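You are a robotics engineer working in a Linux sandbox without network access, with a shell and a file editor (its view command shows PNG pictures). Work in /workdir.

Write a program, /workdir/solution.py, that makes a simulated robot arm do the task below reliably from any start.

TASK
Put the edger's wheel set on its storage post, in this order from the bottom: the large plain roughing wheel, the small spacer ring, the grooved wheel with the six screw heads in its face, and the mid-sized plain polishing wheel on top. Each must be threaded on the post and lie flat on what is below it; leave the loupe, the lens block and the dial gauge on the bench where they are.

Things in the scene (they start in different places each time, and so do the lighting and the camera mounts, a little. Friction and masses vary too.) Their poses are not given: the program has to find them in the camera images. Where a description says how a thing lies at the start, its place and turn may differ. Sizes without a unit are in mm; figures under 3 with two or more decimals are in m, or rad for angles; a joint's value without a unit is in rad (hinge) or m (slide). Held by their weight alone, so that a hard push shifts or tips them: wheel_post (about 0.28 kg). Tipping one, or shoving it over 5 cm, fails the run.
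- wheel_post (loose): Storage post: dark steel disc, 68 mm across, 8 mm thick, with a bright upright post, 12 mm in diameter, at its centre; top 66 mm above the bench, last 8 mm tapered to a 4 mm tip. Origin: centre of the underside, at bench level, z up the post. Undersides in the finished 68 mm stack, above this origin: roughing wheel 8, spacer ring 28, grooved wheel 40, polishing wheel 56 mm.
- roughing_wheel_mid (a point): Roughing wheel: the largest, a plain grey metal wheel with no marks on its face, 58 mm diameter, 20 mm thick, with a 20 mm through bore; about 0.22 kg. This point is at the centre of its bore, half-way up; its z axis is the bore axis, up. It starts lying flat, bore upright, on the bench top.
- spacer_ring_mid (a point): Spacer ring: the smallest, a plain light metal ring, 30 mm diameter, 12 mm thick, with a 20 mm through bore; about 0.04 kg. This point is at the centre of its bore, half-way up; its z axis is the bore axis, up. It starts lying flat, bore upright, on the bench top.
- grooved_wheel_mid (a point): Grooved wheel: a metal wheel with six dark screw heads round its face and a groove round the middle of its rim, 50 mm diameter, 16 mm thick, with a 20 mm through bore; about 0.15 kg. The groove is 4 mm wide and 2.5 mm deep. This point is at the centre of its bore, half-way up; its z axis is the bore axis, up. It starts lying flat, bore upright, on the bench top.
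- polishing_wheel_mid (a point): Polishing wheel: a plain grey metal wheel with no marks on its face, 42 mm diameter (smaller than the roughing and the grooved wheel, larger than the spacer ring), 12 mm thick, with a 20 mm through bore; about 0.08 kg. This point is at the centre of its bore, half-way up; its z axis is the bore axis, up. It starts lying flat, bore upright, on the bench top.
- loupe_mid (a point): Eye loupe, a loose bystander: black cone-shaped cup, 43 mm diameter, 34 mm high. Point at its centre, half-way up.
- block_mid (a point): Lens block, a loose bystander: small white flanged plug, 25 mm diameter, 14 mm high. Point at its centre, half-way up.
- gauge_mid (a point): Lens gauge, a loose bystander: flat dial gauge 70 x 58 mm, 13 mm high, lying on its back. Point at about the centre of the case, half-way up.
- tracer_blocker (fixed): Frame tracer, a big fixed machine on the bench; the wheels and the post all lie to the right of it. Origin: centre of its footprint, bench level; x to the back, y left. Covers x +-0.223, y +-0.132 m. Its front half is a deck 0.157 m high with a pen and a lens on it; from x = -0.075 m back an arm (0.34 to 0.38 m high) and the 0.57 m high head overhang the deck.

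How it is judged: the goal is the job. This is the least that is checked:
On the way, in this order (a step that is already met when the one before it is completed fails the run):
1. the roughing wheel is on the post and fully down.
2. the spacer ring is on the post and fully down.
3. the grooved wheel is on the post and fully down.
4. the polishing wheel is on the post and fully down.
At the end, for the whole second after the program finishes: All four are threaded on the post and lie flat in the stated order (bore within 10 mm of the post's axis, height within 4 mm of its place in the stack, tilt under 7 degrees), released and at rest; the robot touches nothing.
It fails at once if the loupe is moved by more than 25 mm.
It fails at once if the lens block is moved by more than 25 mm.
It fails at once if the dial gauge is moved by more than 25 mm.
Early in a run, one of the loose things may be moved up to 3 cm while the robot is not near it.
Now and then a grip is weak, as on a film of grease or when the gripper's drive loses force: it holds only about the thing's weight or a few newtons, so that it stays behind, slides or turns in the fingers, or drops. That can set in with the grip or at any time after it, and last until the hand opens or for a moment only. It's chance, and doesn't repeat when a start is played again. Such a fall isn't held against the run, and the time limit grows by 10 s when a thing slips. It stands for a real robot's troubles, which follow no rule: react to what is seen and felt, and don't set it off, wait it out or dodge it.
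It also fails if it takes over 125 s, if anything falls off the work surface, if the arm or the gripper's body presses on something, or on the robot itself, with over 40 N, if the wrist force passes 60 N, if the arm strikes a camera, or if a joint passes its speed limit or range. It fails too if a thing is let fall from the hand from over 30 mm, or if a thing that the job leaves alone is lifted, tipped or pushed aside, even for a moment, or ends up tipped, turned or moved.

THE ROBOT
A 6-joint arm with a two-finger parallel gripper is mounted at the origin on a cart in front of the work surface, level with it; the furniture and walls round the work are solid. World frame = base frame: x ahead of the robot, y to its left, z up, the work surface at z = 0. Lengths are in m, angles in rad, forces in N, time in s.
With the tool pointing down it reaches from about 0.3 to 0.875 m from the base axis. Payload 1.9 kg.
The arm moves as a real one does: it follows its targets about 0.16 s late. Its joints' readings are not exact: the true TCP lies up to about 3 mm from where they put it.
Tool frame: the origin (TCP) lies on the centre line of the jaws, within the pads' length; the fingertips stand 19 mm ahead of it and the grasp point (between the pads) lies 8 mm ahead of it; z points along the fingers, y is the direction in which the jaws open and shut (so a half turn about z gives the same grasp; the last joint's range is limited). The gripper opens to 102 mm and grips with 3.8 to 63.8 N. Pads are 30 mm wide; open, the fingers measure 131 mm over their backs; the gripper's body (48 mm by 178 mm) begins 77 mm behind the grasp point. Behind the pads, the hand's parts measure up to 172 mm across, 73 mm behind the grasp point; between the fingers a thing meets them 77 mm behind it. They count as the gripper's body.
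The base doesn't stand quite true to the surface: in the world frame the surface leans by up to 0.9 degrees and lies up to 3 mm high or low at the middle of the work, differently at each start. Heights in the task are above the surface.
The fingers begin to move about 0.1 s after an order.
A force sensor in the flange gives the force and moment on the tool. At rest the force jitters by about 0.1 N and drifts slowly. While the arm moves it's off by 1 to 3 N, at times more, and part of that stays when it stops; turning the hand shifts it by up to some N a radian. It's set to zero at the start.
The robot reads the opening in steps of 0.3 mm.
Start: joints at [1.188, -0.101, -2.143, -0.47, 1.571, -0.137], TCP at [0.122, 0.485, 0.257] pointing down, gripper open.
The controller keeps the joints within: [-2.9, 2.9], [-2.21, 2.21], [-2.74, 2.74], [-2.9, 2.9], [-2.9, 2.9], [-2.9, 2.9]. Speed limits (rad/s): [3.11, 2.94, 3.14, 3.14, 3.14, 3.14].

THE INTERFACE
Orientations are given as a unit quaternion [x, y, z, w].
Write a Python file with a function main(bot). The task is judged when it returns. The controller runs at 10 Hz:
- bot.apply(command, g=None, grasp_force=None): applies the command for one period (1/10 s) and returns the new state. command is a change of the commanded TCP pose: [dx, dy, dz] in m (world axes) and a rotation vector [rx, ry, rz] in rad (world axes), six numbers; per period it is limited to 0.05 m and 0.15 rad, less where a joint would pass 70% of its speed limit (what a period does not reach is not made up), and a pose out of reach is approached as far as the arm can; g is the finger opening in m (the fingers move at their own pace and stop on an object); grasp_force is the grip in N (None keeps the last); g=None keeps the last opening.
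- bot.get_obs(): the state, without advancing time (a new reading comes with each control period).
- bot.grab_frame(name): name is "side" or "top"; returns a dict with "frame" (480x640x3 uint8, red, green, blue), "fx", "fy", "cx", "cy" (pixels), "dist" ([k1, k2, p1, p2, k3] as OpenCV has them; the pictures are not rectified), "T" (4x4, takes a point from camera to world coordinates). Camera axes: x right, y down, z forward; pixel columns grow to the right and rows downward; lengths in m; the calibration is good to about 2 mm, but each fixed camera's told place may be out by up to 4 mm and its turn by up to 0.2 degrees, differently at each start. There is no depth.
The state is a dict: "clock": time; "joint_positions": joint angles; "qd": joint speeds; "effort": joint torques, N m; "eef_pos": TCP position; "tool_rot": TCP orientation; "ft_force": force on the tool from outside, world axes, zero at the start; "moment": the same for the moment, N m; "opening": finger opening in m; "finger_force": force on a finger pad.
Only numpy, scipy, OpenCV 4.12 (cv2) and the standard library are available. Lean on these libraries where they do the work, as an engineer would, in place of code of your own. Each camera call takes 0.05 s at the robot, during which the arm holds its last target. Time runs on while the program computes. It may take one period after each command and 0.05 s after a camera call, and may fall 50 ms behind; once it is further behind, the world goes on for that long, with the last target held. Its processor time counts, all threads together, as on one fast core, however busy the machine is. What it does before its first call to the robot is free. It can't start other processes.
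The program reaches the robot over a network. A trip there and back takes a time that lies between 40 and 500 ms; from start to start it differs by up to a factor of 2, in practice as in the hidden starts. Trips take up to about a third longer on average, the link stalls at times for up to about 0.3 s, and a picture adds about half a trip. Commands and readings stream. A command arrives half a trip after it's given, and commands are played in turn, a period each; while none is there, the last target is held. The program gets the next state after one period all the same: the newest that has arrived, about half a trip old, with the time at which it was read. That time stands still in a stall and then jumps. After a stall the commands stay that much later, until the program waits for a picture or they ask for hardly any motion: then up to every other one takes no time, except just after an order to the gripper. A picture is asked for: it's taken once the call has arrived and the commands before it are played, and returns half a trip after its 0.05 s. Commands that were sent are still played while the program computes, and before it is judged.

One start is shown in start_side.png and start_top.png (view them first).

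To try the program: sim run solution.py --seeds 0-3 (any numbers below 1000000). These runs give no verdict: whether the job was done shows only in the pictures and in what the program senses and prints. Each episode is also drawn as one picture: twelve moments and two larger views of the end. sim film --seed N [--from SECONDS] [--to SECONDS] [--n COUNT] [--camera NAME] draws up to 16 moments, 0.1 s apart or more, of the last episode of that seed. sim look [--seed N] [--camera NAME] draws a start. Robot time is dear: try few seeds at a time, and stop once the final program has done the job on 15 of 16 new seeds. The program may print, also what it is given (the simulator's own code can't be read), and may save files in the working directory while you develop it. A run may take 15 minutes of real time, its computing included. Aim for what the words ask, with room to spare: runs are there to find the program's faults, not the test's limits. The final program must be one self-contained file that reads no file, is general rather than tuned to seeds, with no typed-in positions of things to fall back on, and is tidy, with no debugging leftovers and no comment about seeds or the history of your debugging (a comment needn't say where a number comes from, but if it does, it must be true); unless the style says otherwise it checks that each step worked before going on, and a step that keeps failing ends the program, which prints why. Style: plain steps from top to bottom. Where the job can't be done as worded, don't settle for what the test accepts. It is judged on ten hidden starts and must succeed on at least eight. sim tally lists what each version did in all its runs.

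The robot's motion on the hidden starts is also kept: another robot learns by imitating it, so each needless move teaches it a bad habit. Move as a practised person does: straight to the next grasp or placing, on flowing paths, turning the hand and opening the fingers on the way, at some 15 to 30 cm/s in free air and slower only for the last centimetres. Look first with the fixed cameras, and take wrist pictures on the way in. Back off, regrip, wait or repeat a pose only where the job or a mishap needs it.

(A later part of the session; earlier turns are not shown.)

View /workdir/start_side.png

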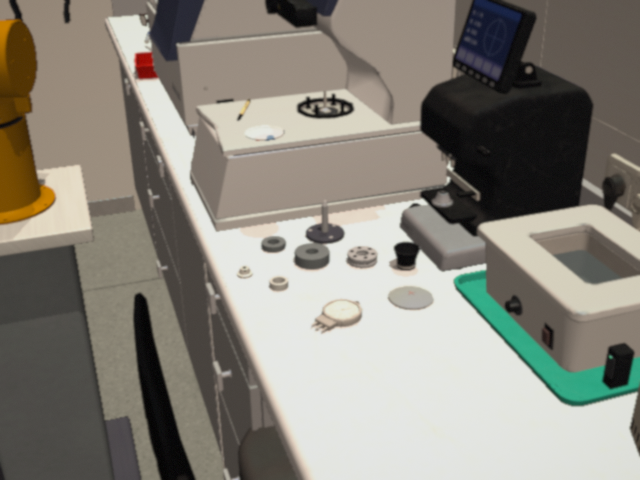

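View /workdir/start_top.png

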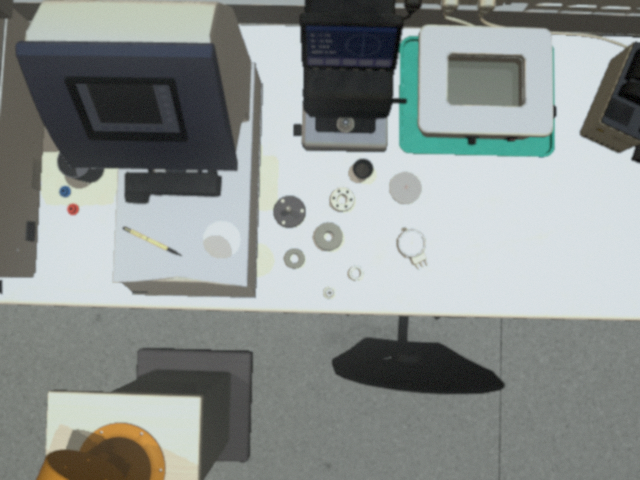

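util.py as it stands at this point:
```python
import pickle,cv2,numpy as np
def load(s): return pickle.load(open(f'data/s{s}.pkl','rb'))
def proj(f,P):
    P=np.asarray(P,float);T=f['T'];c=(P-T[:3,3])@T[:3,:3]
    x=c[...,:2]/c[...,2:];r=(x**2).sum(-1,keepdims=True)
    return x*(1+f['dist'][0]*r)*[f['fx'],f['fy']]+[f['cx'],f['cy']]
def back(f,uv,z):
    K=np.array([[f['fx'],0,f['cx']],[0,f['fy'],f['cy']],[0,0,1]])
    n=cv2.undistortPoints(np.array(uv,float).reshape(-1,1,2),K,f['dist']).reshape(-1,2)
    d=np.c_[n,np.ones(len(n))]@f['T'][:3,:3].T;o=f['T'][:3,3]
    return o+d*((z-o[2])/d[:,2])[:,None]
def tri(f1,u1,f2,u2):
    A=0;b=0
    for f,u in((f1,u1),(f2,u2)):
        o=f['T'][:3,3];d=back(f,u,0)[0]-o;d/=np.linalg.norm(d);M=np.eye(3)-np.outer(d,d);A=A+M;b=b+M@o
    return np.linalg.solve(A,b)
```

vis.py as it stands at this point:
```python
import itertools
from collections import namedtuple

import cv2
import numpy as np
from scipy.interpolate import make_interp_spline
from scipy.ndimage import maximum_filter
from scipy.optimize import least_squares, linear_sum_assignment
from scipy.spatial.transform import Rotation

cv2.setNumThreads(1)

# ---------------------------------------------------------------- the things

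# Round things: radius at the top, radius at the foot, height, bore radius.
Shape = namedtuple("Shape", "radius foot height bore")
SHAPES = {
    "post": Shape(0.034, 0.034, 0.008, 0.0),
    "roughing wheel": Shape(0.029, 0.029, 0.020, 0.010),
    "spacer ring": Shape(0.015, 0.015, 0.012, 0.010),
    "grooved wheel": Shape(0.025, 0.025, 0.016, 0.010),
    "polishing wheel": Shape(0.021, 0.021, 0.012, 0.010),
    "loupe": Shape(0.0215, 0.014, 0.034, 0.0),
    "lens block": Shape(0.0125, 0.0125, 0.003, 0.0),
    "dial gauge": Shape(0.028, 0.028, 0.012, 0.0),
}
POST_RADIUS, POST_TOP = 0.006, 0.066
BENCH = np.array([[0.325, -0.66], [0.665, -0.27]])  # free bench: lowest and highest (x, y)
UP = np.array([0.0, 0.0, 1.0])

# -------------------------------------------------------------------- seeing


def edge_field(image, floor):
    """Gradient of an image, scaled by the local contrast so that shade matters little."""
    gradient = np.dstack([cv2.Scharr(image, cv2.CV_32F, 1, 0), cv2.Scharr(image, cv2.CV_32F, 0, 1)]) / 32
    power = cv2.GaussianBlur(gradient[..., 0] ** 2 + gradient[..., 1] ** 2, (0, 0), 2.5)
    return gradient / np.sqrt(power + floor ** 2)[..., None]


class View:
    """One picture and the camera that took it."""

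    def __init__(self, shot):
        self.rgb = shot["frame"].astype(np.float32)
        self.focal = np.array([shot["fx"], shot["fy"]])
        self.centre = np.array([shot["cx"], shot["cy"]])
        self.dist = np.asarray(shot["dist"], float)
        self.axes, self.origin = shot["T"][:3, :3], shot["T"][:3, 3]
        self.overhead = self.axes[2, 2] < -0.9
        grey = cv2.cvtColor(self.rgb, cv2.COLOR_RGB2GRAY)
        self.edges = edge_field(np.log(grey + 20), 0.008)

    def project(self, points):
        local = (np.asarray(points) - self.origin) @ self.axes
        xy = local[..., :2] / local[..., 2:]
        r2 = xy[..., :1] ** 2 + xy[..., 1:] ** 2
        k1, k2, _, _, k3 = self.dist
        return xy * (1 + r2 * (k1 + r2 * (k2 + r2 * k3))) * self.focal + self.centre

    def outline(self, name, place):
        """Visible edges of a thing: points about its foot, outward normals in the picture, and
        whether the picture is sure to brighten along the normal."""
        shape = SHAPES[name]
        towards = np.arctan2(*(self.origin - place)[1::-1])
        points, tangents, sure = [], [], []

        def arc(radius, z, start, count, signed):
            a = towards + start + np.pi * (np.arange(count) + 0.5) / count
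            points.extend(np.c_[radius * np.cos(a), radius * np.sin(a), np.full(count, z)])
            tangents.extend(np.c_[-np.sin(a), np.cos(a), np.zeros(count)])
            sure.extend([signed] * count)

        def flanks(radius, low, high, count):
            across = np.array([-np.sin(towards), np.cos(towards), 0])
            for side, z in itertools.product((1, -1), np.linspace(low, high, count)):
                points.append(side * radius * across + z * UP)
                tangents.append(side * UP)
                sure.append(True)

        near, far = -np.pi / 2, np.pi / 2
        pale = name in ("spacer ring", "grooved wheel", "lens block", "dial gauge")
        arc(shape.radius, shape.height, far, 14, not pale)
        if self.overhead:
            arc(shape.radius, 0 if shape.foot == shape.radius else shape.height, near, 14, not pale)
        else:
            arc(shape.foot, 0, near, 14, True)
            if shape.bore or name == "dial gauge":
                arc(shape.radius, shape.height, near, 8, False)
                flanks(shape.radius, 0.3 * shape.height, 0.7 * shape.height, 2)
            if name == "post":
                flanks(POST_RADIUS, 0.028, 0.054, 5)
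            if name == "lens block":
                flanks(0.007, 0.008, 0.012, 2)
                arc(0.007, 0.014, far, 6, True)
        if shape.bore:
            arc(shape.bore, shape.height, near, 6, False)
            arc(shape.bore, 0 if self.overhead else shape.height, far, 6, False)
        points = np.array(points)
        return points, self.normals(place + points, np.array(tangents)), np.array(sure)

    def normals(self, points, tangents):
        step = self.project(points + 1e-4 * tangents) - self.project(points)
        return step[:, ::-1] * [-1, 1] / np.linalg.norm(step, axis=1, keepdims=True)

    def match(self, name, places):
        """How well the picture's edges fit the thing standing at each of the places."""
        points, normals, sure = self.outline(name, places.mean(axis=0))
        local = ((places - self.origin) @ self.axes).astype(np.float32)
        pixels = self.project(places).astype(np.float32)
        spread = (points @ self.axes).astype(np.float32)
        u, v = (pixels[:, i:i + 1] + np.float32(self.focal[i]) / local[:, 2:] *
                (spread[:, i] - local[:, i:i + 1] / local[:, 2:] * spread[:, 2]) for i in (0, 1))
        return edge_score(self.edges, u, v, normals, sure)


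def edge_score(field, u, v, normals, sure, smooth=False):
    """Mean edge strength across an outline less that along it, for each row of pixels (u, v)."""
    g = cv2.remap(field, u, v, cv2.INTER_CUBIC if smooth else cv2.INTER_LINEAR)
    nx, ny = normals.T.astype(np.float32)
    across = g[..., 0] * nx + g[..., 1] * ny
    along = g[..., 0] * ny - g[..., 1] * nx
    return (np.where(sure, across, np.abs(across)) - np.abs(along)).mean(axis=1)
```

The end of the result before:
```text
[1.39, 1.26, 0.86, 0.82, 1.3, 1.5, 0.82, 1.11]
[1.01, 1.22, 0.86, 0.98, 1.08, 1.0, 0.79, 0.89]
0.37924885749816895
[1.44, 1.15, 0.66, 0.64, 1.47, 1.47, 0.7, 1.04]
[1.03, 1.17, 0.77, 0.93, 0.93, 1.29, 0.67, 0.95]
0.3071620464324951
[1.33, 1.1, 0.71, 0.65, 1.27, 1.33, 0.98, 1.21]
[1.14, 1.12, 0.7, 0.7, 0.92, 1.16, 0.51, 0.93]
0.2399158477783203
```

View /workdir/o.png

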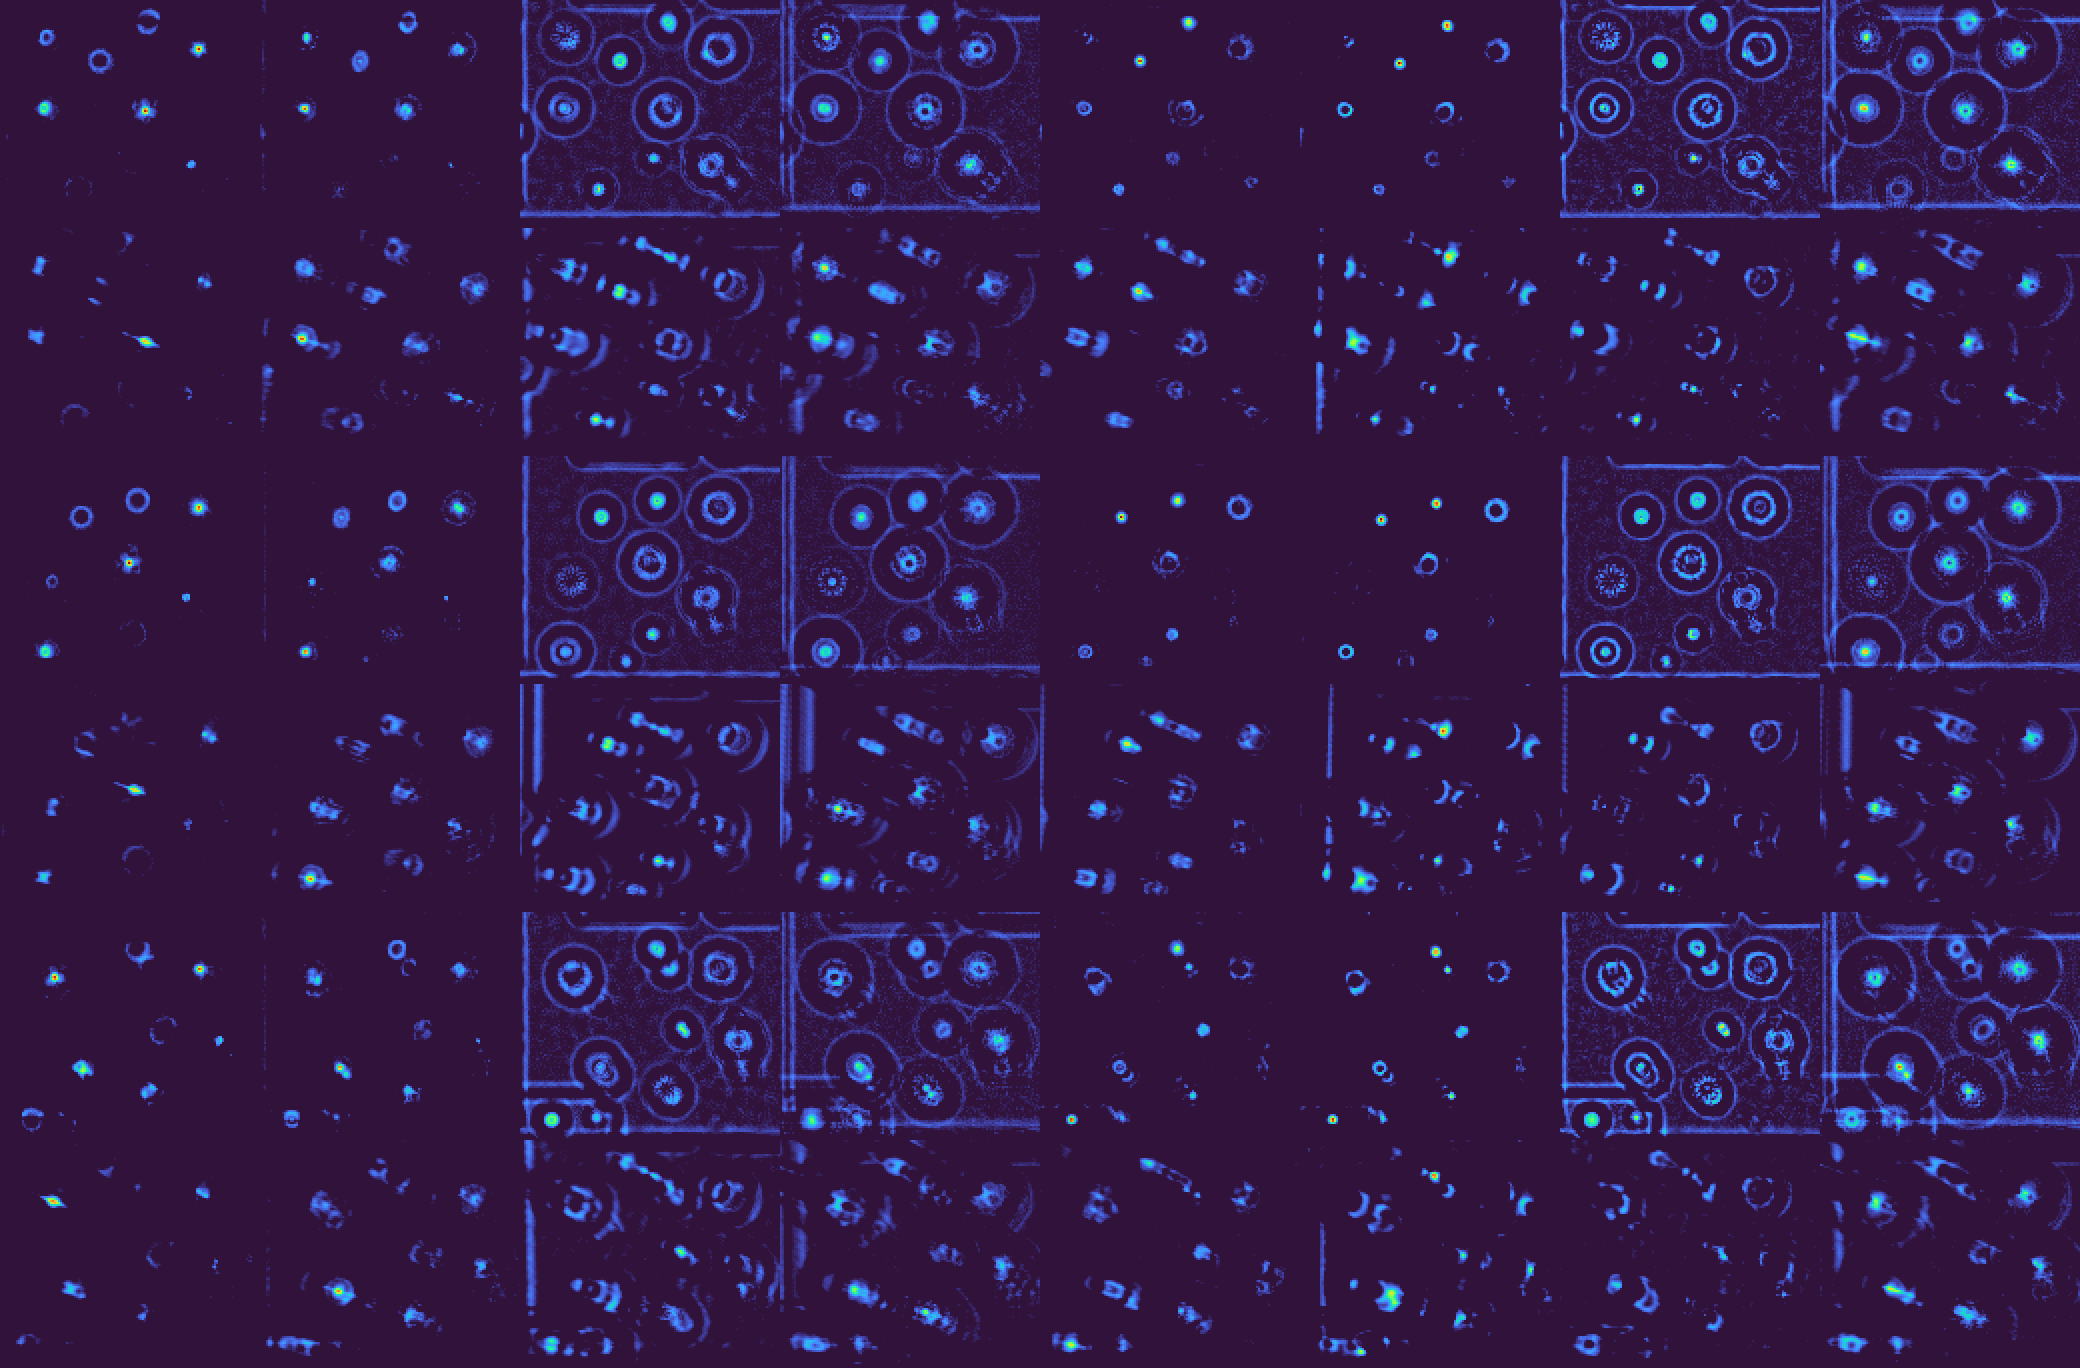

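```bash
cd /workdir; cat > solution.py <<'E'
"""Stack the edger's wheel set on its storage post.

The things are found by fitting their outlines to the edges in both fixed cameras. The hand's
orange body, seen whenever the arm is at rest, ties the cameras to the arm. Each wheel is gripped
by its rim, threaded on the post and lowered until it is felt to sit. Lengths are in m.
"""
import itertools
from collections import namedtuple

import cv2
import numpy as np
from scipy.ndimage import maximum_filter, uniform_filter1d
from scipy.optimize import least_squares, linear_sum_assignment
from scipy.spatial.transform import Rotation

cv2.setNumThreads(1)

# Round things: radius at the top, radius at the foot, height, radius of the bore.
Shape = namedtuple("Shape", "radius foot height bore")
SHAPES = {
    "post": Shape(0.034, 0.034, 0.008, 0),
    "roughing wheel": Shape(0.029, 0.029, 0.020, 0.010),
    "spacer ring": Shape(0.015, 0.015, 0.012, 0.010),
    "grooved wheel": Shape(0.025, 0.025, 0.016, 0.010),
    "polishing wheel": Shape(0.021, 0.021, 0.012, 0.010),
    "loupe": Shape(0.0215, 0.014, 0.034, 0),
    "lens block": Shape(0.0125, 0.0125, 0.003, 0),  # its flange
    "dial gauge": Shape(0.028, 0.028, 0.012, 0),  # its dial
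}
PALE = ("spacer ring", "grooved wheel", "lens block", "dial gauge")  # may outshine the bench
# The stack from the bottom, with the height of each underside above the bench.
SEATS = {"roughing wheel": 0.008, "spacer ring": 0.028, "grooved wheel": 0.040, "polishing wheel": 0.056}
POST_RADIUS, POST_TOP = 0.006, 0.066

# The fixed cell: the free part of the bench, and boxes (low corner, high corner) round the machines.
BENCH = np.array([[0.325, -0.66], [0.665, -0.27]])
MACHINES = np.array([
    [[0.358, -0.266, 0.000], [0.81, 0.000, 0.160]],  # tracer: deck
    [[0.670, -0.255, 0.000], [0.81, 0.000, 0.570]],  # tracer: column
    [[0.515, -0.247, 0.340], [0.81, 0.000, 0.380]],  # tracer: arm
    [[0.552, -0.269, 0.365], [0.81, 0.000, 0.570]],  # tracer: head
    [[0.661, -0.526, 0.000], [0.90, -0.335, 0.045]],  # lensmeter: foot
    [[0.687, -0.520, 0.000], [0.90, -0.364, 0.270]],  # lensmeter: head
])
# Fingertip positions that lead round the front of the tracer, and one clear of both cameras' view.
SWING = np.array([[0.29, 0.14, 0.235], [0.38, -0.30, 0.200]])
LOOKOUT = np.array([0.27, -0.37, 0.15])

# The hand. A pose is (x, y, z of the fingertips, turn of the jaw axis from x, lean about that axis).
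TIP_AHEAD = 0.019
BODY_HALF, BODY_BACK = (0.023, 0.0875), (0.096, 0.189)  # the orange box; depths behind the tips
WRIST_BACK, ARM_OFFSET = 0.241, 0.068
JAW_ROOM = 0.008  # between each open pad and the rim
GRIP_FORCE = 12.0
CLEAR_HEIGHT, LOW_HEIGHT = 0.079, 0.048  # above the post; above everything else

PERIOD = 0.1
FAST, BRISK, SLOW, CREEP = 0.28, 0.12, 0.04, 0.007  # m/s
TURN_RATE = 1.1
ATTEMPTS = 4
UP = np.array([0.0, 0.0, 1.0])


class Failure(Exception):
    """A step that cannot be made to work."""


# ------------------------------------------------------------------ the hand's geometry

def tool_axes(poses):
    """Rotation matrices of the tool for poses."""
    poses = np.asarray(poses)
    angles = np.stack([poses[..., 3] - np.pi / 2, poses[..., 4], np.full(poses.shape[:-1], np.pi)], -1)
    return Rotation.from_euler("ZYX", angles).as_matrix()


def box_points(*ranges):
    return np.array(list(itertools.product(*ranges)))


def finger_points(opening):
    """Points on the two fingers, from the fingertips' centre in tool axes."""
    gap = opening / 2
    return np.stack([box_points((-0.015, 0, 0.015), (side * gap, side * (gap + 0.0145)), (0, -0.03, -0.06, -0.09))
                     for side in (1, -1)])


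BODY_POINTS = np.vstack([box_points((-0.024, 0.024), np.linspace(-0.089, 0.089, 11), (-0.088, -0.14, -0.19)),
                         box_points((-0.008, 0.008), (-0.089, 0.089), (-0.088, -0.14, -0.19))])


def wrist_balls(poses):
    """Centres of balls of radius 0.034 that fill the wrist and the link behind it."""
    down = tool_axes(poses)[:, :, 2]
    wrist = poses[:, :3] - WRIST_BACK * down
    heading = np.arctan2(wrist[:, 1], wrist[:, 0]) - np.arcsin(ARM_OFFSET / np.hypot(*wrist[:, :2].T))
    link = np.cross(down, np.c_[-np.sin(heading), np.cos(heading), 0 * heading])
    link /= np.linalg.norm(link, axis=1, keepdims=True)
    back, rise = np.array([(b, 0) for b in np.arange(0, 0.23, 0.015)] +
                          [(0, -0.03), (0, 0.02), (0, 0.04), (0.025, 0.035), (0.21, 0.015)]).T
    return wrist[:, None] - back[:, None] * link[:, None] - rise[:, None] * down[:, None]


def carried(poses, points):
    """World positions of points on the hand, for each pose."""
    return poses[:, None, :3] + points @ tool_axes(poses).transpose(0, 2, 1)


def machine_room(poses):
    """Least distance from the hand and wrist to the machines, for each pose."""
    def distance(points):
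        points = points.astype(np.float32)
        squares = [sum(np.maximum(np.maximum(low[i] - points[..., i], points[..., i] - high[i]), 0) ** 2
                       for i in range(3)).min(axis=1) for low, high in MACHINES.astype(np.float32)]
        return np.sqrt(np.min(squares, axis=0))

    hand = np.vstack([BODY_POINTS, *finger_points(0.074)[:, ::4]])
    return np.minimum(distance(carried(poses, hand)), distance(wrist_balls(poses)) - 0.034)


def finger_room(poses, opening, obstacles):
    """Least distance from the open fingers to upright cylinders (x, y, top, radius), for each pose."""
    points = carried(poses, finger_points(opening).reshape(-1, 3)[::4])[:, :, None]
    beside = np.linalg.norm(points[..., :2] - obstacles[:, :2], axis=-1) - obstacles[:, 3]
    return np.maximum(beside, points[..., 2] - obstacles[:, 2]).min(axis=(1, 2))


# ------------------------------------------------------------------ seeing

def edge_field(image, floor):
    """Gradient of an image, scaled by the local contrast so that shade matters little."""
    gx, gy = (cv2.Scharr(image, cv2.CV_32F, *order, scale=1 / 32) for order in ((1, 0), (0, 1)))
    contrast = cv2.sqrt(cv2.GaussianBlur(gx * gx + gy * gy, (0, 0), 2.5) + floor ** 2)
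    return cv2.merge([gx / contrast, gy / contrast])


def edge_score(field, u, v, normals, signed):
    """Mean edge strength across an outline less that along it, for each row of pixels (u, v)."""
    gradient = cv2.remap(field, u.astype(np.float32), v.astype(np.float32), cv2.INTER_LINEAR)
    nx, ny = normals.T.astype(np.float32)
    across = gradient[..., 0] * nx + gradient[..., 1] * ny
    along = gradient[..., 0] * ny - gradient[..., 1] * nx
    return (np.where(signed, across, np.abs(across)) - np.abs(along)).mean(axis=1)


def square(half_x, half_y, step):
    """A grid of offsets about zero."""
    xs, ys = (step * np.arange(-round(half / step), round(half / step) + 1) for half in (half_x, half_y))
    return np.stack(np.meshgrid(xs, ys, indexing="ij"), -1).reshape(-1, 2)


def peak(candidates, scores):
    """The centre of the highest hump of scores, and its height."""
    weights = np.maximum(scores - 0.85 * scores.max(), 0) + 1e-12
    return weights @ candidates / weights.sum(), float(scores.max())


class Camera:
    """A fixed camera with its latest picture. `shift`, in pixels, makes up for its mounting error."""

    def __init__(self, name):
        self.name, self.overhead = name, name == "top"
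        self.shift, self.hand_shifts = np.zeros(2), []

    def load(self, shot):
        self.rgb = shot["frame"].astype(np.float32)
        self.focal, self.centre = np.array([shot["fx"], shot["fy"]]), np.array([shot["cx"], shot["cy"]])
        self.dist = shot["dist"]
        self.axes, self.origin = shot["T"][:3, :3], shot["T"][:3, 3]
        self.edges = edge_field(cv2.log(cv2.cvtColor(self.rgb, cv2.COLOR_RGB2GRAY) + 20), 0.008)

    def project(self, points):
        local = (points - self.origin) @ self.axes
        xy = local[..., :2] / local[..., 2:]
        r2 = xy[..., :1] ** 2 + xy[..., 1:] ** 2
        k1, k2, _, _, k3 = self.dist
        return xy * (1 + r2 * (k1 + r2 * (k2 + r2 * k3))) * self.focal + self.centre + self.shift

    def normals(self, points, tangents):
        """Normals in the picture, to the right of edges that run along the tangents."""
        step = self.project(points + 1e-4 * tangents) - self.project(points)
        return step[:, ::-1] * [-1, 1] / np.linalg.norm(step, axis=1, keepdims=True)

    def outline(self, name, place):
        """A thing's visible edges: points from its foot, outward normals, and which have the bench's
        brightness outside."""
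        shape = SHAPES[name]
        towards = np.arctan2(*(self.origin - place)[1::-1])
        points, tangents, signed = [], [], []

        def arc(radius, z, start, count, dark):
            a = towards + start + np.pi * (np.arange(count) + 0.5) / count
            points.extend(np.c_[radius * np.cos(a), radius * np.sin(a), np.full(count, z)])
            tangents.extend(np.c_[-np.sin(a), np.cos(a), np.zeros(count)])
            signed.extend([dark] * count)

        def flanks(radius, low, high, count):
            across = np.array([-np.sin(towards), np.cos(towards), 0])
            for side, z in itertools.product((1, -1), np.linspace(low, high, count)):
                points.append(side * radius * across + z * UP)
                tangents.append(side * UP)
                signed.append(True)

        near, far = -np.pi / 2, np.pi / 2
        arc(shape.radius, shape.height, far, 14, name not in PALE)
        if self.overhead:
            arc(shape.radius, shape.height if name == "loupe" else 0, near, 14, name not in PALE)
        else:
            arc(shape.foot, 0, near, 14, True)
            if shape.bore or name == "dial gauge":
                arc(shape.radius, shape.height, near, 8, False)
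                flanks(shape.radius, 0.3 * shape.height, 0.7 * shape.height, 2)
            if name == "post":
                flanks(POST_RADIUS, 0.028, 0.054, 5)
            if name == "lens block":
                flanks(0.007, 0.008, 0.012, 2)
                arc(0.007, 0.014, far, 6, True)
        if shape.bore:
            arc(shape.bore, shape.height, near, 6, False)
            arc(shape.bore, 0 if self.overhead else shape.height, far, 6, False)
        points = np.array(points)
        return points, self.normals(place + points, np.array(tangents)), np.array(signed)

    def match(self, name, places):
        """How well the picture fits the thing with its foot at each place: about 1 if it is there."""
        points, normals, signed = self.outline(name, places.mean(axis=0))
        local = ((places - self.origin) @ self.axes).astype(np.float32)
        spread = (points @ self.axes).astype(np.float32)
        pixels, depth = self.project(places).astype(np.float32), local[:, 2:]
        u, v = (pixels[:, [i]] + float(self.focal[i]) / depth * (spread[:, i] - local[:, [i]] / depth * spread[:, 2])
                for i in (0, 1))
        return edge_score(self.edges, u, v, normals, signed)

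    def pinpoint(self, name, place, reach=0.004):
        """The pixel of the thing's foot, looked for close to a place, and how well it fits."""
        offsets = square(reach, reach if self.overhead else 2 * reach, reach / 8)
        places = place + np.pad(offsets, ((0, 0), (0, 1)))
        best, score = peak(places, self.match(name, places))
        return self.project(best), score

    def register_hand(self, pose):
        """Shift the projection so that the hand's orange body is where the picture has it."""
        axes = tool_axes(pose)
        eye = (self.origin - pose[:3]) @ axes
        low, high = np.array([-BODY_HALF[0], -BODY_HALF[1], -BODY_BACK[1]]), np.array([*BODY_HALF, -BODY_BACK[0]])
        faces = [(axis, bound) for axis in range(3) for bound, seen in
                 ((low, eye[axis] < low[axis]), (high, eye[axis] > high[axis])) if seen]
        # Rims of the faces in view, orange inside (shared rims cancel), and of the white lid, orange outside.
        rims = [(axis, bound, low, high, 1 if bound is high else -1) for axis, bound in faces]
        rims.append((2, low, low + [0.001, 0.004, 0], high - [0.001, 0.004, 0], 1))
        points, tangents = [], []
        for axis, bound, lo, hi, sense in rims:
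            i, j = (axis + 1) % 3, (axis + 2) % 3
            corners = np.tile(bound, (5, 1))
            corners[:, i], corners[:, j] = [lo[i], hi[i], hi[i], lo[i], lo[i]], [lo[j], lo[j], hi[j], hi[j], lo[j]]
            for a, b in zip(corners, corners[1:]):
                for point in np.linspace(a, b, int(np.linalg.norm(b - a) / 0.006))[1:-1]:
                    if abs(point[1]) > 0.045:
                        points.append(point)
                        tangents.append(-sense * (b - a))
        points = pose[:3] + np.array(points) @ axes.T
        normals, pixels = self.normals(points, np.array(tangents) @ axes.T), self.project(points)
        orange = edge_field(self.rgb[..., 0] - self.rgb[..., 2], 6.0)

        def fit(shifts):
            moved = pixels + shifts[:, None]
            gradient = cv2.remap(orange, moved.astype(np.float32), None, cv2.INTER_LINEAR)
            return np.einsum("spi,pi->s", gradient, normals) / len(points)

        coarse = square(10, 10, 1.0)
        fine = coarse[fit(coarse).argmax()] + square(2, 2, 0.2)
        offset, score = peak(fine, fit(fine))
        if score < 0.15:
            return False
        self.hand_shifts.append(self.shift + offset)
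        self.shift = np.mean(self.hand_shifts[-3:], axis=0)
        return True

    def blank_hand(self, pose, opening):
        """Drop the edges that the hand and wrist cover."""
        wrist = wrist_balls(pose[None])[0]
        parts = [carried(pose[None], part)[0] for part in (BODY_POINTS, *finger_points(opening))]
        parts.append((wrist[:, None] + 0.028 * box_points(*[(-1, 1)] * 3)).reshape(-1, 3))
        for part in parts:
            cv2.fillConvexPoly(self.edges, cv2.convexHull(self.project(part).round().astype(np.int32)), (0, 0))


class Scene:
    """Where the things are. `marks` keeps each one's pixel in each camera; `places` follows from them."""

    def __init__(self, bot):
        self.bot = bot
        self.cameras = self.top, self.side = Camera("top"), Camera("side")
        self.marks, self.places, self.unseen = {}, {}, {}
        self.plane = np.zeros(3)  # the bench: height at its middle, slope along x and y
        self.stacked = []
        self.gauge_tail = np.zeros(2)

    def take_pictures(self, pose=None, opening=None):
        """New pictures. With the hand at rest in view at a pose, the cameras are registered to it."""
        shots = [self.bot.grab_frame(camera.name) for camera in self.cameras]
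        for camera, shot in zip(self.cameras, shots):
            camera.load(shot)
            if pose is not None:
                camera.register_hand(pose)
                camera.blank_hand(pose, opening)
        if self.marks:
            self.triangulate()

    def on_bench(self, xy, plane=None):
        plane = self.plane if plane is None else plane
        return np.concatenate([xy, plane[0] + (xy - BENCH.mean(axis=0)) @ plane[1:, None]], axis=-1)

    def triangulate(self):
        """Fit the places and the bench's plane to all marks."""
        names = list(self.marks)
        pixels = np.array([[self.marks[n].get(c.name, (np.nan, np.nan)) for n in names] for c in self.cameras])
        trust = np.array([[1.0 if n not in PALE else 0.7 if n in SEATS and not c.overhead else 0.4 for n in names]
                          for c in self.cameras])

        def errors(x):
            places = self.on_bench(x[3:].reshape(-1, 2), x[:3])
            misses = np.nan_to_num([c.project(places) for c in self.cameras] - pixels) * trust[..., None]
            return np.r_[misses.ravel() / 0.3, x[:3] / [0.01, 0.01, 0.01]]

        start = np.r_[self.plane, np.ravel([self.places[n][:2] for n in names])]
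        x = least_squares(errors, start, loss="soft_l1", max_nfev=4).x
        self.plane = x[:3]
        self.places.update(zip(names, self.on_bench(x[3:].reshape(-1, 2))))

    def mark(self, name, place):
        """Record a thing found near a place, in the cameras that see it well."""
        found = {camera.name: camera.pinpoint(name, place) for camera in self.cameras}
        enough = min(0.45, max(score for _, score in found.values()))
        self.marks[name] = {camera: pixel for camera, (pixel, score) in found.items() if score >= enough}
        self.places[name], self.unseen[name] = place, 0

    def survey(self):
        """Find all the things on the open bench."""
        half = np.diff(BENCH, axis=0)[0] / 2
        grid = self.on_bench(BENCH.mean(axis=0) + square(*half, 0.003))
        rows = len(np.unique(grid[:, 0]))

        def score_map(name, slack):
            side = maximum_filter(self.side.match(name, grid).reshape(rows, -1), slack)
            return self.top.match(name, grid).reshape(rows, -1) + side

        # The post is unmistakable: use it to bring the side camera into line with the top one.
        post = grid[score_map("post", (9, 15)).argmax()]
        self.side.shift = self.side.shift + self.side.pinpoint("post", post, 0.012)[0] - self.side.project(post)

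        maps = np.array([score_map(name, (1, 3)) for name in SHAPES]).reshape(len(SHAPES), -1)
        sites, remaining = [], maps.max(axis=0)
        for _ in range(len(SHAPES) + 4):
            distance = np.linalg.norm(grid - grid[remaining.argmax()], axis=1)
            sites.append(np.flatnonzero(distance < 0.008))
            remaining[distance < 0.035] = -np.inf
        table = np.array([maps[:, site].max(axis=1) for site in sites]).T
        for name, scores, row, i in zip(SHAPES, maps, table, linear_sum_assignment(table, maximize=True)[1]):
            if row[i] < 0.7 and (name in SEATS or name == "post"):
                raise Failure(f"the {name} is not to be seen on the bench")
            self.mark(name, grid[sites[i][scores[sites[i]].argmax()]])
        self.triangulate()
        self.find_gauge_tail()

    def find_gauge_tail(self):
        """The gauge's feelers stick out from its dial on the side with the most edges."""
        angles = np.radians(np.arange(0, 360, 5))
        directions = np.c_[np.cos(angles), np.sin(angles), 0 * angles]
        rays = self.places["dial gauge"] + directions[:, None] * np.linspace(0.036, 0.052, 6)[:, None]
        gradient = cv2.remap(self.top.edges, self.top.project(rays).astype(np.float32), None, cv2.INTER_LINEAR)
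        busy = uniform_filter1d(np.linalg.norm(gradient, axis=-1).mean(axis=1), 9, mode="wrap")
        self.gauge_tail = 0.042 * directions[busy.argmax(), :2]

    def free(self, name, places):
        """Which places the thing could take without overlapping another."""
        others = [n for n in self.marks if n != name]
        reach = np.array([SHAPES[n].foot for n in others]) + SHAPES[name].foot - 0.004
        centres = np.array([self.places[n][:2] for n in others])
        return (np.linalg.norm(places[:, None, :2] - centres, axis=-1) > reach).all(axis=1)

    def follow_up(self):
        """Check that each thing on the bench is still in its place, and follow any that has moved."""
        offsets = square(0.036, 0.036, 0.002)
        close = np.linalg.norm(offsets, axis=1) < 0.0045
        moved = False
        for name in list(self.marks):
            places = self.on_bench(self.places[name][:2] + offsets)
            scores = sum(np.maximum(camera.match(name, places), 0) for camera in self.cameras)
            scores[~(close | self.free(name, places))] = 0
            here, best = scores[close].max(), scores.max()
            if best > max(0.6, 1.3 * here + 0.1):
                self.mark(name, places[scores.argmax()])
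                print(f"The {name} has moved.")
                moved = True
            elif here > max(0.4, 0.9 * best):
                self.unseen[name] = 0
                if len(self.marks[name]) < 2 and not self.stacked:
                    self.mark(name, self.places[name])
            else:
                self.unseen[name] += 1
        if moved:
            self.triangulate()

    def seat(self, name):
        """Where the wheel's underside belongs on the post."""
        return self.places["post"] + SEATS[name] * UP

    def is_seated(self, name):
        """Whether the side camera shows the wheel at its place in the stack."""
        places = self.seat(name) + np.pad(square(0.005, 0.005, 0.001), ((0, 0), (0, 1)))
        return self.side.match(name, places).max() > 0.4

    def find_again(self, name):
        """Look for a wheel all over the bench, also lying partly on something. True if it is found."""
        half = np.diff(BENCH, axis=0)[0] / 2
        grid = self.on_bench(BENCH.mean(axis=0) + square(*half, 0.003))
        scores = sum(np.maximum(camera.match(name, grid), 0) for camera in self.cameras)
        scores[~self.free(name, grid)] = 0
        if scores.max() < 0.7:
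            return False
        self.mark(name, grid[scores.argmax()])
        self.triangulate()
        return True

    def obstacles(self, *but):
        """The things on the bench as upright cylinders (x, y, top, radius)."""
        heights = {"post": 0.03 if self.stacked else 0.008, "lens block": 0.014}
        cylinders = [(*self.places[n][:2], self.places[n][2] + heights.get(n, SHAPES[n].height), SHAPES[n].radius)
                     for n in self.marks if n not in but]
        gauge = self.places["dial gauge"]
        return np.array(cylinders + [(*gauge[:2] + self.gauge_tail, gauge[2] + 0.013, 0.018)])


# ------------------------------------------------------------------ moving

def flowing_path(start, legs):
    """One pose per period along legs (pose, speed), with the corners rounded and the speed ramped."""
    poses = np.array([start] + [pose for pose, _ in legs])
    steps = np.diff(poses, axis=0)
    durations = np.maximum(np.linalg.norm(steps[:, :3], axis=1) / [speed for _, speed in legs],
                           np.linalg.norm(steps[:, 3:], axis=1) / TURN_RATE)
    times = np.r_[0, np.cumsum(durations + 1e-6)]
    fine, blend = PERIOD / 5, 0.4
    clock = np.arange(-blend / 2, times[-1] + blend / 2 + PERIOD, fine)
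    path = np.stack([np.interp(clock, times, column) for column in poses.T], -1)
    return uniform_filter1d(path, round(blend / fine) + 1, axis=0, mode="nearest")[5::5]


def at_height(pose, z):
    return np.r_[pose[:2], z, pose[3:]]


def crossing(start, before, after):
    """A path through the legs `before` and `after`. Between them it runs straight if it can, and
    otherwise bows away from the machines."""
    a, b = before[-1][0], after[0][0]
    options = []
    for bow in (0, 0.02, 0.04, 0.07):
        middle = at_height((a + b) / 2 - [bow, bow, 0, 0, 0], min(a[2], b[2]) if bow else (a[2] + b[2]) / 2)
        middle[2] = max(middle[2], CLEAR_HEIGHT) if bow else middle[2]
        path = flowing_path(start, before + [(middle, FAST)] + after)
        room = machine_room(path)
        options.append((room.min(), path))
        if room.min() > min(0.008, machine_room(np.array([a, b])).min() - 0.002, room[0], room[-1]) - 1e-4:
            break
    room, path = max(options, key=lambda option: option[0])
    if room <= 0:
        raise Failure("there is no clear way past the machines")
    return path


class Arm:
    """Keeps the commanded pose and the latest state."""

    def __init__(self, bot):
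        self.bot, self.state = bot, bot.get_obs()
        self.rotation, self.tcp = Rotation.from_quat(self.state["tool_rot"]), np.array(self.state["eef_pos"])
        axes = self.rotation.as_matrix()
        turn = np.arctan2(axes[1, 0], axes[0, 0]) + np.pi / 2
        self.pose = np.r_[self.tcp + TIP_AHEAD * axes[:, 2], turn, 0]
        self.forces = [self.state["ft_force"][2]]

    def step(self, pose, opening=None):
        axes = tool_axes(pose)
        rotation, tcp = Rotation.from_matrix(axes), pose[:3] - TIP_AHEAD * axes[:, 2]
        command = np.r_[tcp - self.tcp, (rotation * self.rotation.inv()).as_rotvec()]
        self.state = self.bot.apply(command, opening, GRIP_FORCE)
        self.pose, self.rotation, self.tcp = np.array(pose), rotation, tcp
        self.forces.append(self.state["ft_force"][2])

    def move(self, *legs, opening=None):
        for pose in flowing_path(self.pose, legs):
            self.step(pose, opening)

    def settle(self, tolerance=0.001):
        for _ in range(10):
            if np.linalg.norm(self.state["eef_pos"] - self.tcp) < tolerance:
                return
            self.step(self.pose)

    def tip_height(self):
        return self.state["eef_pos"][2] + self.pose[2] - self.tcp[2]

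    def pressing(self):
        """How much harder the hand is pushed up than a moment ago."""
        return self.forces[-1] - np.median(self.forces[-9:])

    def stop_pressing(self):
        self.step(at_height(self.pose, self.tip_height() + 0.0005))

    def holds(self, name):
        return abs(self.state["opening"] - 2 * SHAPES[name].radius) < 0.004


# ------------------------------------------------------------------ the job

def jaw_opening(name):
    return 2 * (SHAPES[name].radius + JAW_ROOM)


def choose_grip(scene, name, turn_now):
    """Poses to pick the wheel up and to seat it. They keep the hand clear of everything while turning
    it little; it leans, alike in both, only where the wrist would meet a machine."""
    turns, leans = np.radians(np.arange(-90, 91, 7.5)), np.radians([0, -6, 6, -12, 12])
    lean, turn = (a.ravel() for a in np.meshgrid(leans, turns, indexing="ij"))
    rise = 0.001 + SHAPES[name].height / 4 + 0.013 * np.abs(np.sin(lean))  # of the tips over the underside
    sites = []
    for foot, top, obstacles in ((scene.places[name], LOW_HEIGHT, scene.obstacles(name)),
                                 (scene.seat(name), CLEAR_HEIGHT, scene.obstacles(name, "post"))):
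        low = np.c_[np.tile(foot[:2], (len(turn), 1)), foot[2] + rise, turn, lean]
        high = low.copy()
        high[:, 2] = scene.plane[0] + top + rise
        machines = np.minimum(machine_room(low), machine_room(high))
        things = finger_room(low, jaw_opening(name), obstacles)
        cost = 400 * (np.maximum(0.011 - machines, 0) + np.maximum(0.008 - things, 0))
        cost += 100 * ((machines <= 0) | (things <= -0.004)) + 0.3 * np.abs(turn + 0.2) + 2 * np.abs(lean)
        sites.append((low.reshape(len(leans), -1, 5), cost.reshape(len(leans), -1)))
    (picks, pick_cost), (puts, put_cost) = sites
    cost = ((pick_cost + 0.4 * np.abs(turns - turn_now))[:, :, None] + put_cost[:, None, :] +
            0.6 * np.abs(turns[:, None] - turns))
    k, i, j = np.unravel_index(cost.argmin(), cost.shape)
    if cost[k, i, j] > 100:
        raise Failure(f"there is no room for the hand to move the {name}")
    return picks[k, i], puts[k, j]


def look(arm, scene):
    """With the arm at rest: take pictures and bring the scene up to date."""
    scene.take_pictures(arm.pose, arm.state["opening"])
    scene.follow_up()


def swing_in(arm, scene, name):
    """Swing round the tracer to above the first wheel, and register the cameras to the hand there."""
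    pick, _ = choose_grip(scene, name, -0.2)
    above = at_height(pick, scene.plane[0] + CLEAR_HEIGHT)
    legs = [(np.r_[SWING[0], (arm.pose[3] + above[3]) / 2, 0], FAST), (np.r_[SWING[1], above[3:]], FAST)]
    for pose in crossing(arm.pose, legs, [(above, FAST)]):
        arm.step(pose, jaw_opening(name))
    arm.settle()
    look(arm, scene)
    if not all(camera.hand_shifts for camera in scene.cameras):
        raise Failure("the cameras do not show the hand where it should be")


def reach(arm, scene, name, pick):
    """Rise clear, cross to the wheel and lower the open fingers round it. False if they hit something."""
    bench = scene.plane[0]
    clear = at_height(arm.pose, max(arm.pose[2], bench + CLEAR_HEIGHT))
    above = at_height(pick, bench + CLEAR_HEIGHT - 0.01)
    down = [(at_height(pick, pick[2] + 0.028), 0.2), (at_height(pick, pick[2] + 0.006), 0.08), (pick, SLOW)]
    if np.linalg.norm(pick[:2] - arm.pose[:2]) < 0.015 and arm.pose[2] > pick[2] + 0.03:
        path = flowing_path(arm.pose, [(at_height(pick, pick[2] + 0.035), BRISK)] + down)
    else:
        path = crossing(arm.pose, [(clear, 0.2)], [(above, FAST)] + down)
    risen = False
    for pose in path:
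        risen = risen or pose[2] > clear[2] - 0.02
        arm.step(pose, jaw_opening(name) if risen else None)
        if pose[2] < bench + LOW_HEIGHT and risen and arm.pressing() > 8:
            arm.stop_pressing()
            return False
    return True


def grip(arm, scene, name):
    """Close on the wheel, looking the bench over while the fingers move. True if it is held."""
    arm.step(arm.pose)
    arm.step(arm.pose, 2 * SHAPES[name].radius - 0.012)
    marks = scene.marks.pop(name)
    look(arm, scene)
    scene.marks[name] = marks
    for _ in range(8):
        arm.step(arm.pose)
        if arm.holds(name) and arm.state["finger_force"] > 1:
            return True
    return False


def thread(arm, scene, name, pick, put):
    """Carry the wheel over the post and lower it until it sits. Returns "seated", "lost" or "blocked"."""
    bench = scene.places["post"][2]
    rise = put[2] - scene.seat(name)[2]
    lifted, over = at_height(pick, bench + LOW_HEIGHT + rise), at_height(put, bench + CLEAR_HEIGHT + rise)
    distance = np.linalg.norm(put[:2] - pick[:2])
    near = over + (at_height(pick, over[2]) - over) * min(1, 0.075 / distance)
    entered = at_height(put, max(bench + POST_TOP - 0.006 + rise, put[2] + 0.003))
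    path = crossing(arm.pose, [(lifted, 0.16)],
                    [(near, FAST), (over, 0.18), (entered, SLOW), (at_height(put, put[2] + 0.002), 0.07)])
    creep = [at_height(put, z) for z in put[2] + np.arange(0.002, -0.0035, -CREEP * PERIOD)[1:]]
    for pose in [*path, *creep, creep[-1], creep[-1]]:
        arm.step(pose)
        if not arm.holds(name):
            return "lost"
        if np.linalg.norm(pose[:2] - put[:2]) < 0.001 and pose[2] < over[2] - 0.008 and arm.pressing() > 5:
            arm.stop_pressing()
            return "seated" if arm.tip_height() - rise < bench + POST_TOP - 0.004 else "blocked"
    return "loose"


def release(arm, scene, name):
    """Open the fingers, looking the bench over while they move."""
    arm.step(arm.pose, jaw_opening(name))
    arm.step(arm.pose)


def stack(arm, scene, name):
    for attempt in range(ATTEMPTS):
        pick, put = choose_grip(scene, name, arm.pose[3])
        if not reach(arm, scene, name, pick):
            raise Failure("hit")
        if not grip(arm, scene, name):
            raise Failure("nogrip")
        put[:2] = scene.seat(name)[:2]
        outcome = thread(arm, scene, name, pick, put)
        print(name, outcome, arm.state["clock"], 'dz', arm.tip_height() - put[2], np.round(pick, 3), np.round(put, 3))
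        if outcome not in ("seated", "loose"):
            raise Failure(outcome)
        release(arm, scene, name)
        del scene.marks[name]
        scene.stacked.append(name)
        look(arm, scene)
        return


def main(bot):
    arm, scene = Arm(bot), Scene(bot)
    try:
        scene.take_pictures()
        scene.survey()
        swing_in(arm, scene, next(iter(SEATS)))
        for name in SEATS:
            stack(arm, scene, name)
        arm.move((at_height(arm.pose, arm.pose[2] + 0.025), BRISK))
        arm.settle()
        look(arm, scene)
        print("All four wheels are on the post.")
    except Failure as failure:
        print(f"Stopped: {failure}.")
E
cat > t4.py <<'E'
import solution as S, numpy as np, cv2, time, sys
from util import load
np.set_printoptions(precision=1,suppress=True,linewidth=200)
class B:
    def __init__(s,d): s.d=d
    def grab_frame(s,n): return s.d[n][0]
ims=[];res=[]
for s in range(40):
    sc=S.Scene(B(load(s)));t=time.process_time()
    sc.take_pictures();sc.survey();t=time.process_time()-t
    r=np.array([np.r_[[c.project(sc.places[n])-sc.marks[n].get(c.name,np.nan) for c in sc.cameras]].ravel() for n in S.SHAPES]);res.append(r)
    t2=time.process_time();g=[]
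    for n in S.SEATS:
        try: p,q=S.choose_grip(sc,n,-.2);g.append(np.degrees([p[3],q[3],q[4]]).round().astype(int).tolist())
        except S.Failure as e: g.append('X')
    print(s,'%.2f %.3f'%(t,(time.process_time()-t2)/4),sc.plane*1e3,sc.places['post'][:2]*1e3,g,[n for n in sc.marks if len(sc.marks[n])<2])
    X,Y=np.meshgrid(np.arange(0.68,0.31,-.0015),np.arange(-0.26,-0.66,-.0015),indexing='ij')
    im=cv2.remap(sc.top.rgb[...,::-1].astype(np.uint8),sc.top.project(np.stack([X,Y,0*X+.01],-1)).astype(np.float32),None,2)
    px=lambda p:(int((-.26-p[1])/.0015),int((.68-p[0])/.0015))
    for n,p in sc.places.items(): cv2.putText(im,n[:3],(px(p)[0]-10,px(p)[1]+3),0,.4,(0,0,255))
    cv2.circle(im,px(sc.places['dial gauge'][:2]+sc.gauge_tail),12,(255,0,0))
    ims.append(im)
cv2.imwrite('o.png',np.vstack([np.hstack(ims[i:i+8]) for i in range(0,40,8)]))
np.set_printoptions(precision=2)
res=np.array(res);print(np.c_[np.nanmean(res,0),np.nanstd(res,0),np.nanmax(abs(res),0)])
E
python3 t4.py
```

View /workdir/o.png

```text
0 2.87 0.014 [ 0.9 -0.   0.4] [ 498.  -489.8] [[-15, -15, 0], [-15, -15, 0], [38, 38, 6], [-15, -15, 0]] []
1 1.82 0.012 [ -0.3 -15.5   3.2] [ 378.  -338.4] [[-15, -15, 0], [-15, -15, 0], [-15, -15, 0], [-15, -15, 0]] []
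2 0.67 0.013 [0.1 1.  4.7] [ 610.5 -329.7] [[-22, 22, 12], [-7, 22, 12], [-15, -38, 12], [-15, -38, 12]] []
3 0.80 0.011 [-1.1  2.7  2.7] [ 504.7 -412.6] [[-15, -15, 0], [-15, -15, 0], [-15, -15, 0], [-15, -15, 0]] []
4 0.88 0.012 [ 0.1 -4.3 -0. ] [ 587.8 -341.1] [[15, -7, 6], [-15, -15, 6], [-15, -15, 6], [-7, -7, 6]] []
5 0.57 0.010 [ 0.2 -0.1  1. ] [ 552.1 -435.9] [[-15, -15, 0], [-15, -15, 0], [-15, -15, 0], [-15, -15, 0]] []
6 0.47 0.010 [ 0.4 -0.1  0.1] [ 521.8 -474.3] [[-15, -15, 0], [-15, -15, 0], [-15, -15, 0], [-15, -15, 0]] []
7 0.61 0.012 [-0.3  0.2  0.3] [ 378.2 -392.2] [[-15, -15, 0], [-15, -15, 0], [15, 15, 0], [30, 30, 6]] []
8 0.41 0.010 [-0.3 -5.3  1.2] [ 504.5 -465.2] [[-15, -15, 0], [-7, -7, 0], [-15, -15, 0], [-15, -15, 0]] []
9 0.44 0.009 [-0.7 -7.5  0.4] [ 413.2 -376.4] [[-7, -7, 0], [-15, -15, 0], [-15, -15, 0], [-7, -7, 0]] []
10 0.62 0.014 [-1.3 -3.4  3.3] [ 504.5 -328.5] [[-15, -15, 0], [-15, -15, 0], [-30, -15, 0], [-15, -15, 0]] []
Traceback (most recent call last):
  File "/workdir/t4.py", line 10, in <module>
    sc.take_pictures();sc.survey();t=time.process_time()-t
                       ~~~~~~~~~^^
  File "/workdir/solution.py", line 361, in survey
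    raise Failure(f"the {name} is not to be seen on the bench")
solution.Failure: the spacer ring is not to be seen on the bench
```

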